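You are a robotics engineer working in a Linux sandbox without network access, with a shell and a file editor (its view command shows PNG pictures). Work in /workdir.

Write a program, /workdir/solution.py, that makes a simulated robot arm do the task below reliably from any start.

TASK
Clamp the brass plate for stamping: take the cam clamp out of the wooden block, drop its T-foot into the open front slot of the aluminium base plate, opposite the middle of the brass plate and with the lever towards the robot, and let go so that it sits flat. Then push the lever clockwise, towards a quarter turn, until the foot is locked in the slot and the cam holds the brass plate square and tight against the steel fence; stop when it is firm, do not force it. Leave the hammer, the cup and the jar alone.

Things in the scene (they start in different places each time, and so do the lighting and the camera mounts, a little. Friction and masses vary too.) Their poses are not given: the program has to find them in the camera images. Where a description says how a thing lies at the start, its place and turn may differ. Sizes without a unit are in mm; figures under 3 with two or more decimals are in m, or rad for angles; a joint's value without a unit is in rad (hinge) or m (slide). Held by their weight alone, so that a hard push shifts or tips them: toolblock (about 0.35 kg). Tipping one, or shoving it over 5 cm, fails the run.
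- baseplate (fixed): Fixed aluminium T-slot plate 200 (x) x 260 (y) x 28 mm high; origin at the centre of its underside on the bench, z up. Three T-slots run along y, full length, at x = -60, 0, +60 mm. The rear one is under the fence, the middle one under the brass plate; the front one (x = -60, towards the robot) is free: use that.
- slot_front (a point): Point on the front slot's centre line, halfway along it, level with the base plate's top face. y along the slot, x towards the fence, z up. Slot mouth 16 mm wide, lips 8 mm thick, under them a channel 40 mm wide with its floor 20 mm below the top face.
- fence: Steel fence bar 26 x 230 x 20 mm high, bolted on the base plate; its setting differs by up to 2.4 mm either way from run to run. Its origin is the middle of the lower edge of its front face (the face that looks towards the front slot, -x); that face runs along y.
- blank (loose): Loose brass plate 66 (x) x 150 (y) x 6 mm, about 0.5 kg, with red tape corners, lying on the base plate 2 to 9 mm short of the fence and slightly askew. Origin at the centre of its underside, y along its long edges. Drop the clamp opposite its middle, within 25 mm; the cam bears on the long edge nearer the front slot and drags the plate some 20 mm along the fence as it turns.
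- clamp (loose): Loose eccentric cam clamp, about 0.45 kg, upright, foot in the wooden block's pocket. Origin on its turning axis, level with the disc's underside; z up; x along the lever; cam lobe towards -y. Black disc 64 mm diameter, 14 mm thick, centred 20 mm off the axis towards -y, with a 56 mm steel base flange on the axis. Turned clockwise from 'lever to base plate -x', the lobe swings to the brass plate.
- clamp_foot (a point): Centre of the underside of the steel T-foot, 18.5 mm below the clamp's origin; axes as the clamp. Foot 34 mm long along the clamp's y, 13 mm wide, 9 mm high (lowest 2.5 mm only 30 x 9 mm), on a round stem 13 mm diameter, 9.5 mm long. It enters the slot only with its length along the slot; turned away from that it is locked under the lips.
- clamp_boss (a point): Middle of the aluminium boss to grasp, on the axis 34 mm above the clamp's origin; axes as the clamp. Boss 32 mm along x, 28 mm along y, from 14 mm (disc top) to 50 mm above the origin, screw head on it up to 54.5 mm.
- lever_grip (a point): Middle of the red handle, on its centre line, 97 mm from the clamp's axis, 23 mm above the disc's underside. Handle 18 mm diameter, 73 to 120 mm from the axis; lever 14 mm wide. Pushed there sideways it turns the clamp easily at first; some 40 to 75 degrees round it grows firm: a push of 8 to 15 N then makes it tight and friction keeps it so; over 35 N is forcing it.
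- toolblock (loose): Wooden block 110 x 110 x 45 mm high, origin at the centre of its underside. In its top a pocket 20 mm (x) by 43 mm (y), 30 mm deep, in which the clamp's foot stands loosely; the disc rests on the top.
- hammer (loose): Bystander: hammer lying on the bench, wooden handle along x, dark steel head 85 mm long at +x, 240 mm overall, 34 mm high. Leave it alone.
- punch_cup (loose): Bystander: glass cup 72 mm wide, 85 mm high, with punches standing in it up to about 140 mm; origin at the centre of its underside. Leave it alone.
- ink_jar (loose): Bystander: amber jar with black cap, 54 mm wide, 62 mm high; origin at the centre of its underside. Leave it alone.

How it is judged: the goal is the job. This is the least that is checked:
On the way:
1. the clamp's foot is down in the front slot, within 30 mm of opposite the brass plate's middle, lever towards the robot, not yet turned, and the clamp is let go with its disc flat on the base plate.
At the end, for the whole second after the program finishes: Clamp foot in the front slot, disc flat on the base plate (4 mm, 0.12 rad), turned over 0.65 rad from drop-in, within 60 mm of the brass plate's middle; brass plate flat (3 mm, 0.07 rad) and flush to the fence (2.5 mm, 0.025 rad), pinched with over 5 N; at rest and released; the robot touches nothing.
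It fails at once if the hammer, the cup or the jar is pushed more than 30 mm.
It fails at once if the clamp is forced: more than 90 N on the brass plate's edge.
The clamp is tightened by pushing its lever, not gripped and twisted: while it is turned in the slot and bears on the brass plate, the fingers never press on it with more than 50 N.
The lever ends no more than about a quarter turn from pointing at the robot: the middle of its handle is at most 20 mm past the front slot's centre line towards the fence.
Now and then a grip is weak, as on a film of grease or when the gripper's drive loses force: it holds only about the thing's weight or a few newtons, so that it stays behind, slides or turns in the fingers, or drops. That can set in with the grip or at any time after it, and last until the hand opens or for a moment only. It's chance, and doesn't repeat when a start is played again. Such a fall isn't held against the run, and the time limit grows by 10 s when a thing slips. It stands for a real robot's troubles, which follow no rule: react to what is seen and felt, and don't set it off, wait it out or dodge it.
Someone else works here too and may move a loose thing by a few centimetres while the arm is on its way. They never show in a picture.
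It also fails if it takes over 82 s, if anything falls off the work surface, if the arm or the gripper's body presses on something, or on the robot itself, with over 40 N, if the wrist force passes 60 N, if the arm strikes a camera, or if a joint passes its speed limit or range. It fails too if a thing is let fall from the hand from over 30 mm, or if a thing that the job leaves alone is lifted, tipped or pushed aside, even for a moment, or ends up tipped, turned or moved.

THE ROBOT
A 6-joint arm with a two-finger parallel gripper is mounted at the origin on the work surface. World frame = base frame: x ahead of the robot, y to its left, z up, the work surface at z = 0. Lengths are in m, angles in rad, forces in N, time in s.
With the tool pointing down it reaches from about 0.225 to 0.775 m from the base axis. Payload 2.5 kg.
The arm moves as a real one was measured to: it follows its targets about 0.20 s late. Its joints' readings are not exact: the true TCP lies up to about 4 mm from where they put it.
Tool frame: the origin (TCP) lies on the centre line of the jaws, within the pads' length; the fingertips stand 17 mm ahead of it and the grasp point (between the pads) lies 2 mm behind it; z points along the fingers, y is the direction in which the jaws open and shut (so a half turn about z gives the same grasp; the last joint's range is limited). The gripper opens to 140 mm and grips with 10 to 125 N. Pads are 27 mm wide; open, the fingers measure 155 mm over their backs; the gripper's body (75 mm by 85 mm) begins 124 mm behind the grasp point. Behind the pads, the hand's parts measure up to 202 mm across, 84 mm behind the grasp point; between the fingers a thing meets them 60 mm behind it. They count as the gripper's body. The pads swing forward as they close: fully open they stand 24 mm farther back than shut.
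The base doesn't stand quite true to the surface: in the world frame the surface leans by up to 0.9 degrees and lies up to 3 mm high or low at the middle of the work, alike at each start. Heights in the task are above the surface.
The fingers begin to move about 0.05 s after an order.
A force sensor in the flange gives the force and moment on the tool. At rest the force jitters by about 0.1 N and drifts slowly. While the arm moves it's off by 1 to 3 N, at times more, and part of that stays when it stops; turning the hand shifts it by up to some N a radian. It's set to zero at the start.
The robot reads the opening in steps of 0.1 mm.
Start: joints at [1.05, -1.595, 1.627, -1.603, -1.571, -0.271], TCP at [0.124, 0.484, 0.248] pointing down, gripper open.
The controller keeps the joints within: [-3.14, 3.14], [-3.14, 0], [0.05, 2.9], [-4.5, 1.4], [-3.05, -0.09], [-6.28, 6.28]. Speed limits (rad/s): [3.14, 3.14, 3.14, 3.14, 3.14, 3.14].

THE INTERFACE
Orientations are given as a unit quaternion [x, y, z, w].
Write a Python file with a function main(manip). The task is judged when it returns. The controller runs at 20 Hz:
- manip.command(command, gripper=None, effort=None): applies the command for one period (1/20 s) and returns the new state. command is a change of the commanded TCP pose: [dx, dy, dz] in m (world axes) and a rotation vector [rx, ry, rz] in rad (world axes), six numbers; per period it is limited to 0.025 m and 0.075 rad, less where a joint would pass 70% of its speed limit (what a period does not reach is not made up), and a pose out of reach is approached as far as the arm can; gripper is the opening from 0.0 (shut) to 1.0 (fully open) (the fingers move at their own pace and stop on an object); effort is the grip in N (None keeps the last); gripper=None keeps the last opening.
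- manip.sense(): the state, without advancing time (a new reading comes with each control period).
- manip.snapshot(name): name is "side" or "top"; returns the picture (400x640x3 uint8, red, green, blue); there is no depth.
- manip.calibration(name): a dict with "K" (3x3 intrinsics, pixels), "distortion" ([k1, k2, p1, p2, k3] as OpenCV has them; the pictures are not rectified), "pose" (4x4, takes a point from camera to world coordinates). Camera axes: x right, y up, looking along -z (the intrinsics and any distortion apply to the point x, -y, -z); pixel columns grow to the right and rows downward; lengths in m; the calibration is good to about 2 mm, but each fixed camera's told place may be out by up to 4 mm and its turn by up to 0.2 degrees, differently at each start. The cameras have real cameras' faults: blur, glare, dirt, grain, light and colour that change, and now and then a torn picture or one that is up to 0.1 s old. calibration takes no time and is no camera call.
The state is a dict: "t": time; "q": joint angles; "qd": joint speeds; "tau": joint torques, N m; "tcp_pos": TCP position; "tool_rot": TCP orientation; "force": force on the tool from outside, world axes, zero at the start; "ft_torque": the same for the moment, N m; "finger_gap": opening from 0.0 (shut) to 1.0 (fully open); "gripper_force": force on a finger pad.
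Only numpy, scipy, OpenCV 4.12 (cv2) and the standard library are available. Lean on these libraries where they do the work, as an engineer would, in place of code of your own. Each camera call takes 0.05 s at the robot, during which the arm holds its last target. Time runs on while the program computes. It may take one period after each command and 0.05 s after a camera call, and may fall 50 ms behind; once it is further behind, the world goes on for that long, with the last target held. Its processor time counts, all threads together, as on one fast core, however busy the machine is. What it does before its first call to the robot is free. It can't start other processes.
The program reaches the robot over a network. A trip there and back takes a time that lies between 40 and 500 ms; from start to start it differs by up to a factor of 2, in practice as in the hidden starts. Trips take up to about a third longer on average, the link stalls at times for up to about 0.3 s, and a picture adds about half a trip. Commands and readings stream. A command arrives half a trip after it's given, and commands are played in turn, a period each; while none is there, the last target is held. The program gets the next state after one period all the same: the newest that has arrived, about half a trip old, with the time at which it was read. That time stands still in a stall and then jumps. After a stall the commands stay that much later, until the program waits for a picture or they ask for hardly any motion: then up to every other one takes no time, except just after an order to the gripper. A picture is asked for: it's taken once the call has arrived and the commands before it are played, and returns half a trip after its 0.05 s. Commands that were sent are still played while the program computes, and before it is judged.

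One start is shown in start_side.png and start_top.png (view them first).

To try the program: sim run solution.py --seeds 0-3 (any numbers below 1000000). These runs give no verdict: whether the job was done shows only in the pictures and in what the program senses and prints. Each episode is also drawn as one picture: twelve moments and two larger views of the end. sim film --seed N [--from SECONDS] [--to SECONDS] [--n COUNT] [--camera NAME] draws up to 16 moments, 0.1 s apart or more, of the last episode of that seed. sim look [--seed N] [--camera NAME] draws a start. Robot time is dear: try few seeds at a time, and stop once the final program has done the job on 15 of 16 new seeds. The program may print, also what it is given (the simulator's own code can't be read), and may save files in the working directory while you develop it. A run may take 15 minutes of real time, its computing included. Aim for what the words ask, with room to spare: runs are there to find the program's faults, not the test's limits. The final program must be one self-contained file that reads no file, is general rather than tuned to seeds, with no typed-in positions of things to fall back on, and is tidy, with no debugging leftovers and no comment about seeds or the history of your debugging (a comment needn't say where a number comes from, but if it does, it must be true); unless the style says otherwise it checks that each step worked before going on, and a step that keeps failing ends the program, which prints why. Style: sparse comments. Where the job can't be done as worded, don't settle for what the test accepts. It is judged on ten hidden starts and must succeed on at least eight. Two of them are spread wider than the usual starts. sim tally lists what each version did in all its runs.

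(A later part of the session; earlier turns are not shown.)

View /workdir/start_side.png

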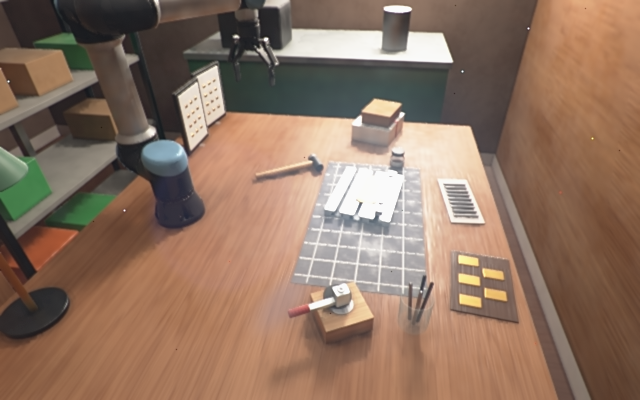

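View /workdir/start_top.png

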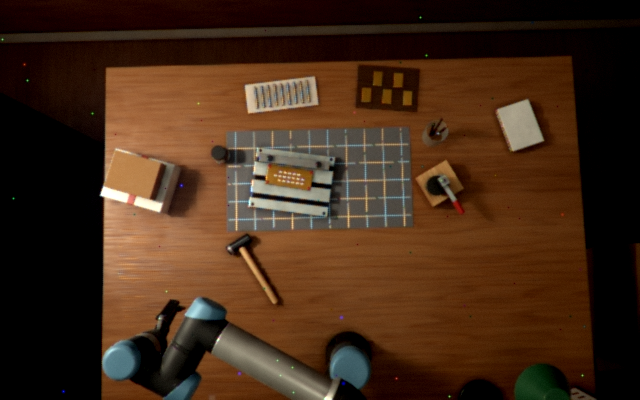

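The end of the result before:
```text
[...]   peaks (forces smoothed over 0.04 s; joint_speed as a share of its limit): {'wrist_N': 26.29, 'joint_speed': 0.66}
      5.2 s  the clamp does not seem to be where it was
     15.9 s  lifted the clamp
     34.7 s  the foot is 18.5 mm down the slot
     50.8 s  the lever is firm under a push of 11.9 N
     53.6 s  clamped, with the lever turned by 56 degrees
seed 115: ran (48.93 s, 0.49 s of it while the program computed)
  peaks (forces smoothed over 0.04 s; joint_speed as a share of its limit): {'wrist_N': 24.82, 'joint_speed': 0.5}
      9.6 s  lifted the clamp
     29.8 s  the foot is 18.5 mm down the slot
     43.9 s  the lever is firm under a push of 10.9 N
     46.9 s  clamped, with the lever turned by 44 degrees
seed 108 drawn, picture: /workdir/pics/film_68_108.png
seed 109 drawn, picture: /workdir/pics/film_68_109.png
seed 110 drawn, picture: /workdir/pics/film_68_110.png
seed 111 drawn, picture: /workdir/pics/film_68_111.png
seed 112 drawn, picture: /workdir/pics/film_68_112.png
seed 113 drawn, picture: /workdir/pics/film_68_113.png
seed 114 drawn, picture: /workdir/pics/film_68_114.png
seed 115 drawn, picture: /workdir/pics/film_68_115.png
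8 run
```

```bash
cd /workdir; python3 - <<'E'
import cv2,glob,dbg,numpy as np
o=[]
for s in range(100,116):
    im=cv2.imread(glob.glob(f'pics/film_6*_{s}.png')[0])[790:990,150:450]
    im=cv2.resize(im,None,fx=1.65,fy=1.65,interpolation=cv2.INTER_CUBIC);cv2.putText(im,str(s),(5,20),0,.7,(0,255,0),2);o.append(im)
cv2.imwrite('z.png',dbg.grid(o,4))
E
sim tally | tail -30; grep -n -i -E "dbg|seed|open\(" solution.py
```

View /workdir/z.png

View /workdir/pics/film_68_114.png

```text
version 1, cap.py: 12 runs, on seeds 0-11; peak wrist force 0 N, highest fall 0 mm, largest shift of a thing to be left alone 0 mm
version 2, e.py: 2 runs, on seeds 0-1; peak wrist force 39 N, highest fall 0 mm, largest shift of a thing to be left alone 0 mm
version 3, e.py: 8 runs, on seeds 12-19; peak wrist force 25 N, highest fall 39 mm, largest shift of a thing to be left alone 3 mm
version 4, dev.py: 4 runs, on seeds 20-23; peak wrist force 56 N, highest fall 0 mm, largest shift of a thing to be left alone 8 mm
version 5, dev.py: 2 runs, on seeds 20-21; peak wrist force 16 N, highest fall 0 mm, largest shift of a thing to be left alone 0 mm
version 6, dev.py: 8 runs, on seeds 24-31; peak wrist force 27 N, highest fall 0 mm, largest shift of a thing to be left alone 0 mm
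version 7, dev.py: 3 runs, on seeds 27-29; peak wrist force 29 N, highest fall 0 mm, largest shift of a thing to be left alone 0 mm
version 8, devi.py: 5 runs, on seeds 20,24-26,30; peak wrist force 23 N, highest fall 56 mm, largest shift of a thing to be left alone 0 mm
version 9, devi.py: 5 runs, on seeds 20-21,26,28,30; peak wrist force 20 N, highest fall 11 mm, largest shift of a thing to be left alone 1 mm
version 10, devi.py: 3 runs, on seeds 20,25,30; peak wrist force 22 N, highest fall 7 mm, largest shift of a thing to be left alone 4 mm
version 11, solution.py as it stands: 16 runs, on seeds 100-115; peak wrist force 37 N, highest fall 0 mm, largest shift of a thing to be left alone 4 mm
```

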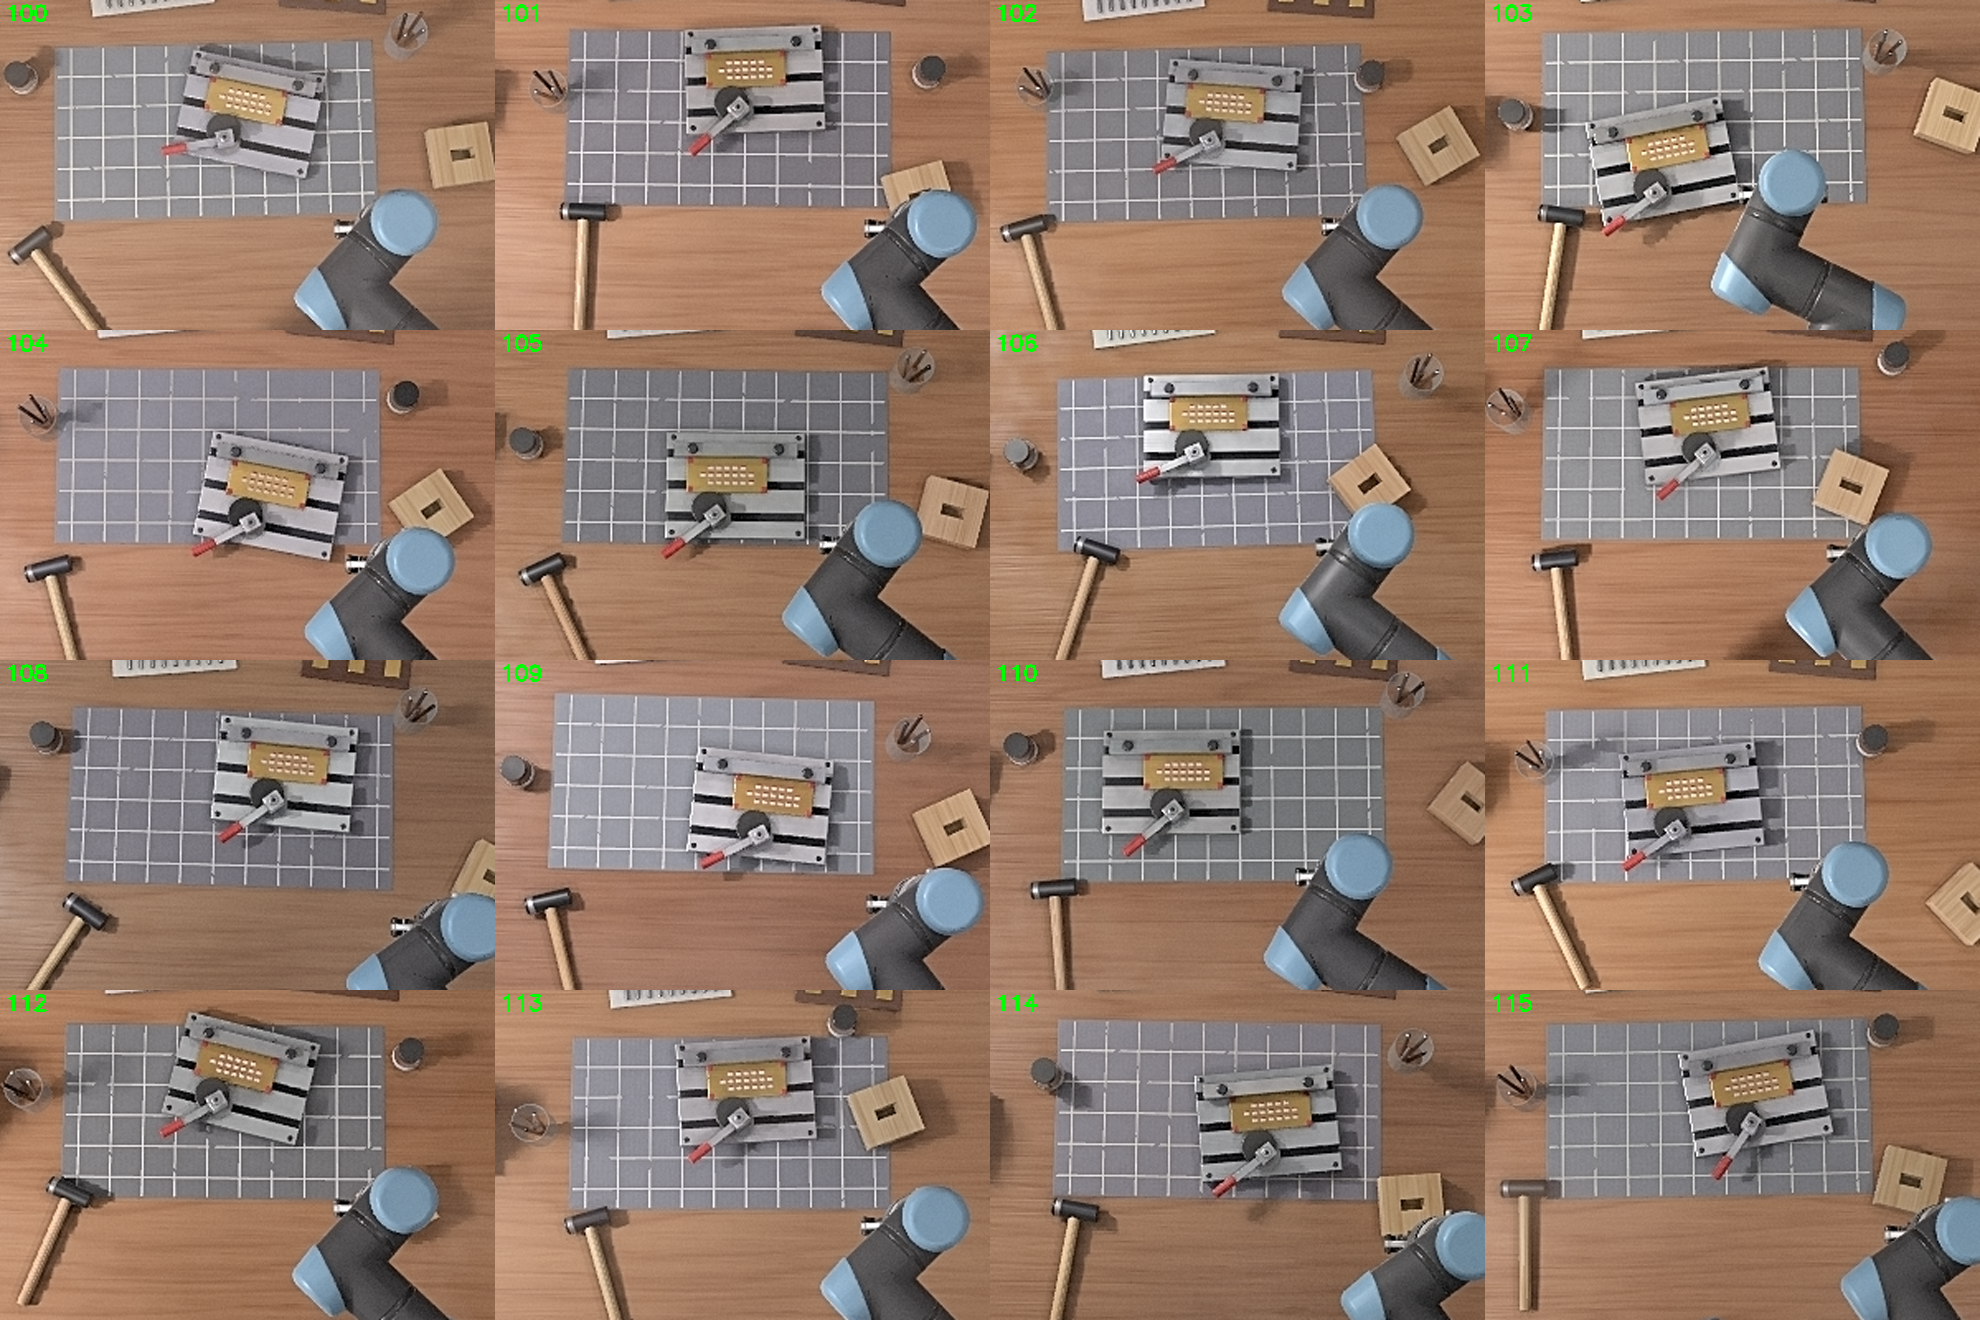

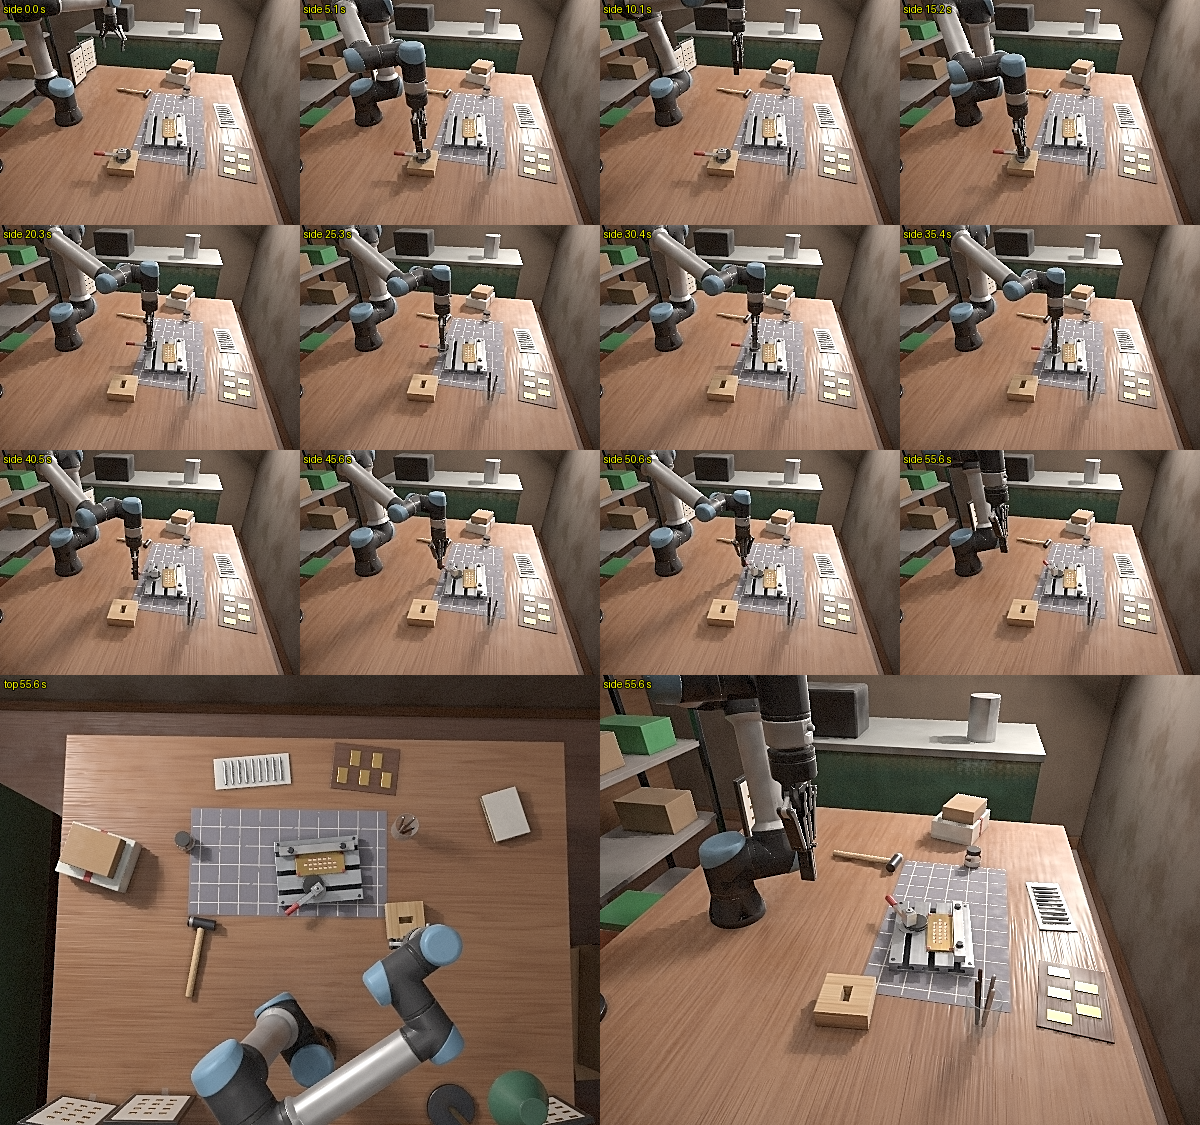

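```bash
cd /workdir; sim tally solution.py; python3 - <<'E'
import subprocess,re,cv2,numpy as np,dbg
o=[]
for s in range(100,116):
    r=subprocess.run(f'sim film --seed {s} --from 0 --to 44 --n 2 --camera top'.split(),capture_output=True,text=True).stdout
    f=re.search(r'/\S+png',r).group(0);im=cv2.imread(f)
    if s==100:print(r,im.shape)
    w=im.shape[1]//2;a,b=im[:,:w].astype(int),im[:,w:2*w].astype(int)
    d=np.clip(128+2*(b-a),0,255).astype(np.uint8);d=cv2.resize(d,(960,600))[130:480,230:730].copy();cv2.putText(d,str(s),(5,20),0,.7,(0,255,0),2);o.append(d)
cv2.imwrite('z.png',dbg.grid(o,4))
E
```

View /workdir/z.png

```text
version 1, cap.py: 12 runs, on seeds 0-11; peak wrist force 0 N, highest fall 0 mm, largest shift of a thing to be left alone 0 mm
version 2, e.py: 2 runs, on seeds 0-1; peak wrist force 39 N, highest fall 0 mm, largest shift of a thing to be left alone 0 mm
version 3, e.py: 8 runs, on seeds 12-19; peak wrist force 25 N, highest fall 39 mm, largest shift of a thing to be left alone 3 mm
version 4, dev.py: 4 runs, on seeds 20-23; peak wrist force 56 N, highest fall 0 mm, largest shift of a thing to be left alone 8 mm
version 5, dev.py: 2 runs, on seeds 20-21; peak wrist force 16 N, highest fall 0 mm, largest shift of a thing to be left alone 0 mm
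version 6, dev.py: 8 runs, on seeds 24-31; peak wrist force 27 N, highest fall 0 mm, largest shift of a thing to be left alone 0 mm
version 7, dev.py: 3 runs, on seeds 27-29; peak wrist force 29 N, highest fall 0 mm, largest shift of a thing to be left alone 0 mm
version 8, devi.py: 5 runs, on seeds 20,24-26,30; peak wrist force 23 N, highest fall 56 mm, largest shift of a thing to be left alone 0 mm
version 9, devi.py: 5 runs, on seeds 20-21,26,28,30; peak wrist force 20 N, highest fall 11 mm, largest shift of a thing to be left alone 1 mm
version 10, devi.py: 3 runs, on seeds 20,25,30; peak wrist force 22 N, highest fall 7 mm, largest shift of a thing to be left alone 4 mm
version 11, solution.py as it stands: 16 runs, on seeds 100-115; peak wrist force 37 N, highest fall 0 mm, largest shift of a thing to be left alone 4 mm
picture: /workdir/pics/part_0_100.png
 (450, 1200, 3)
```

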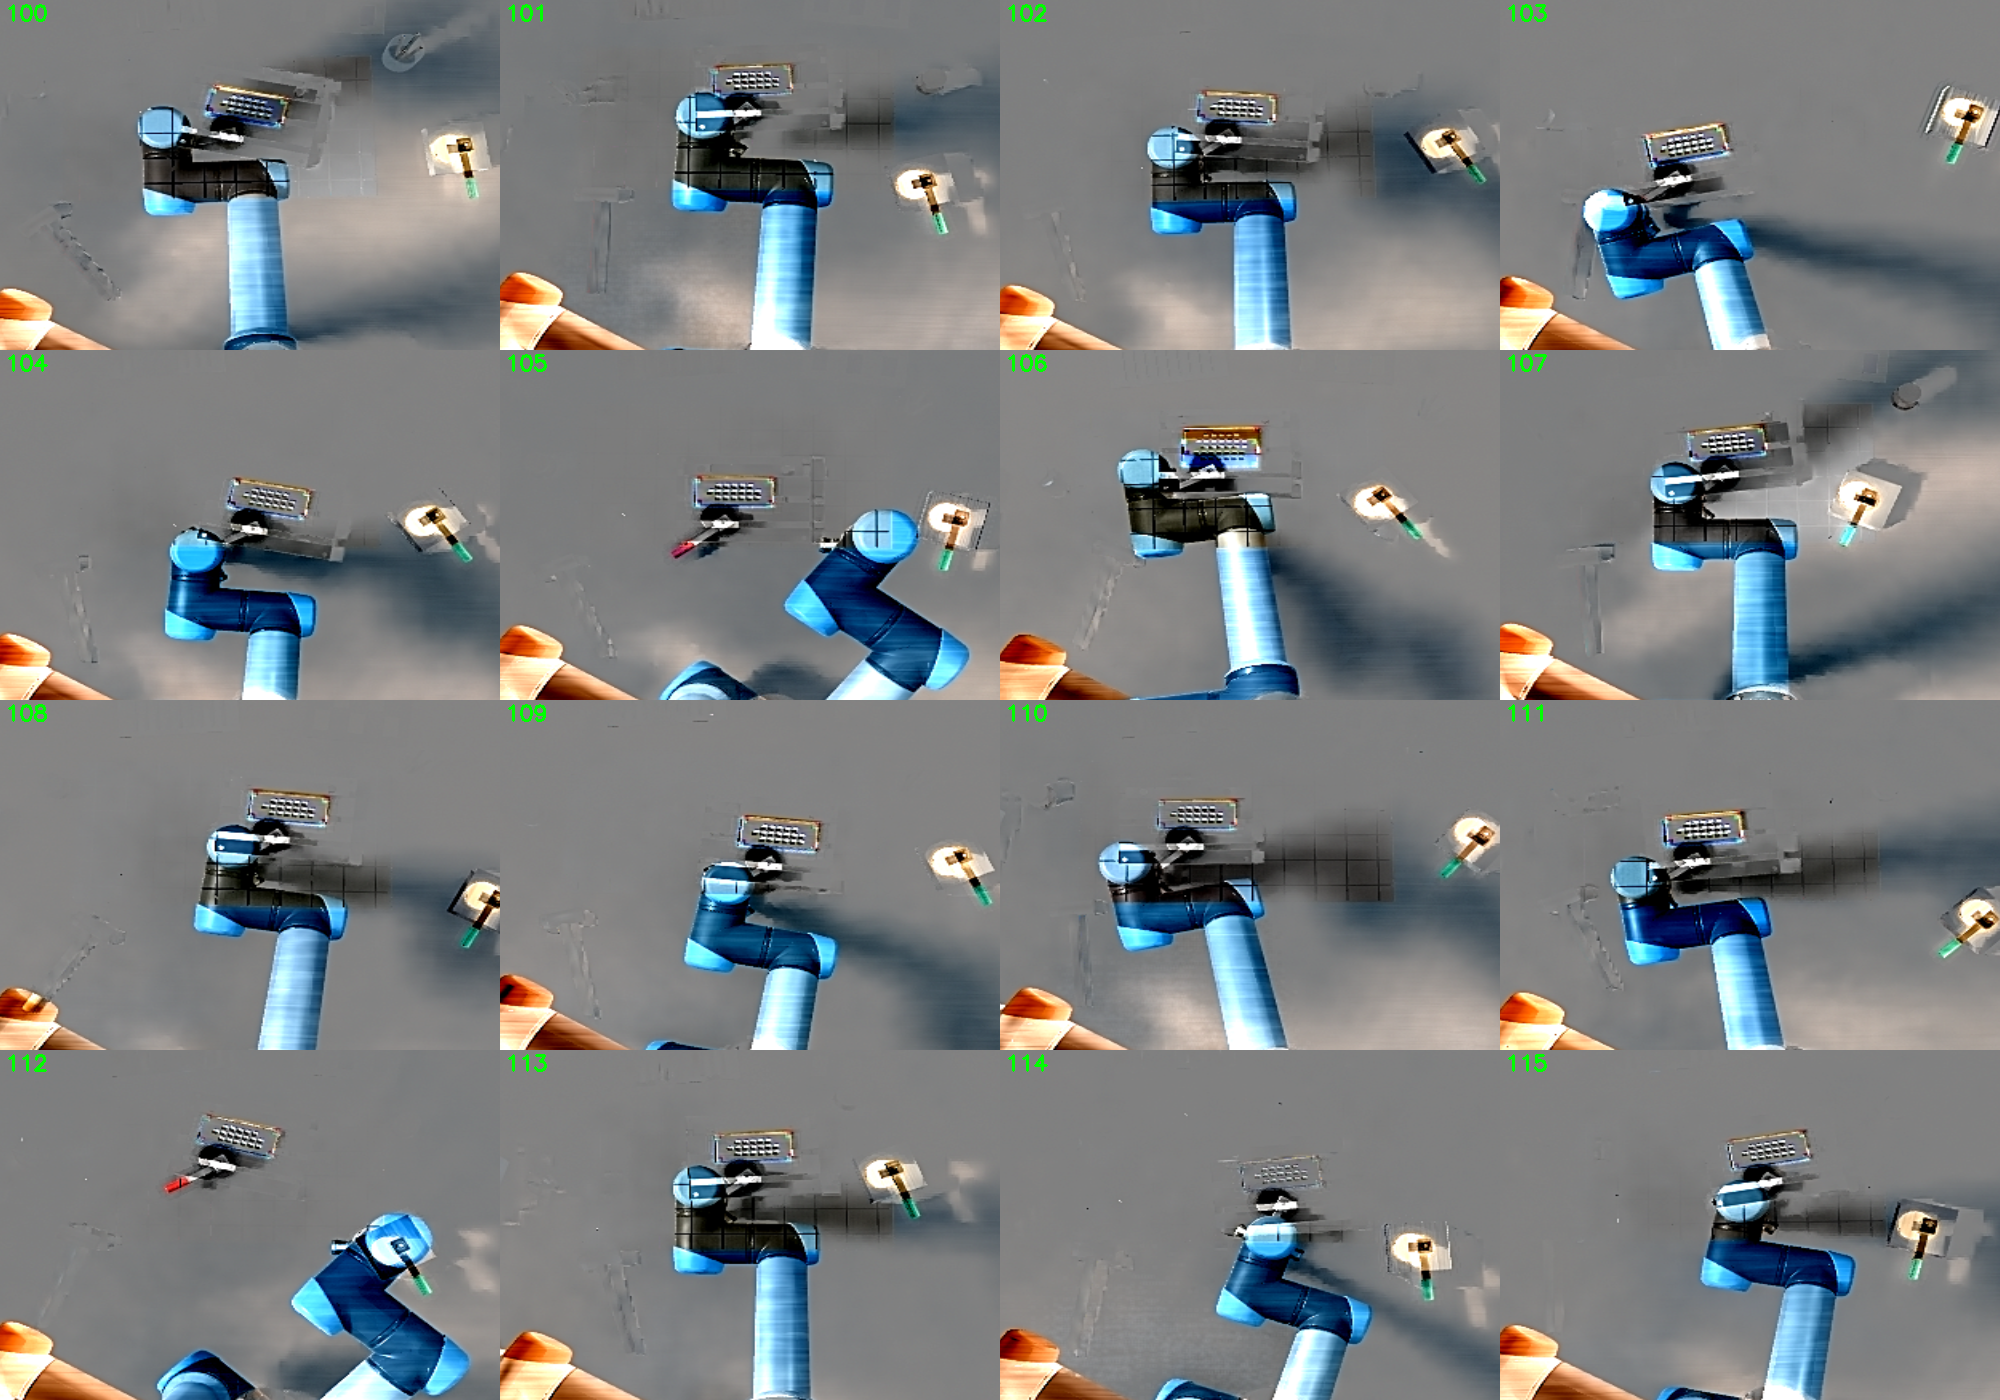

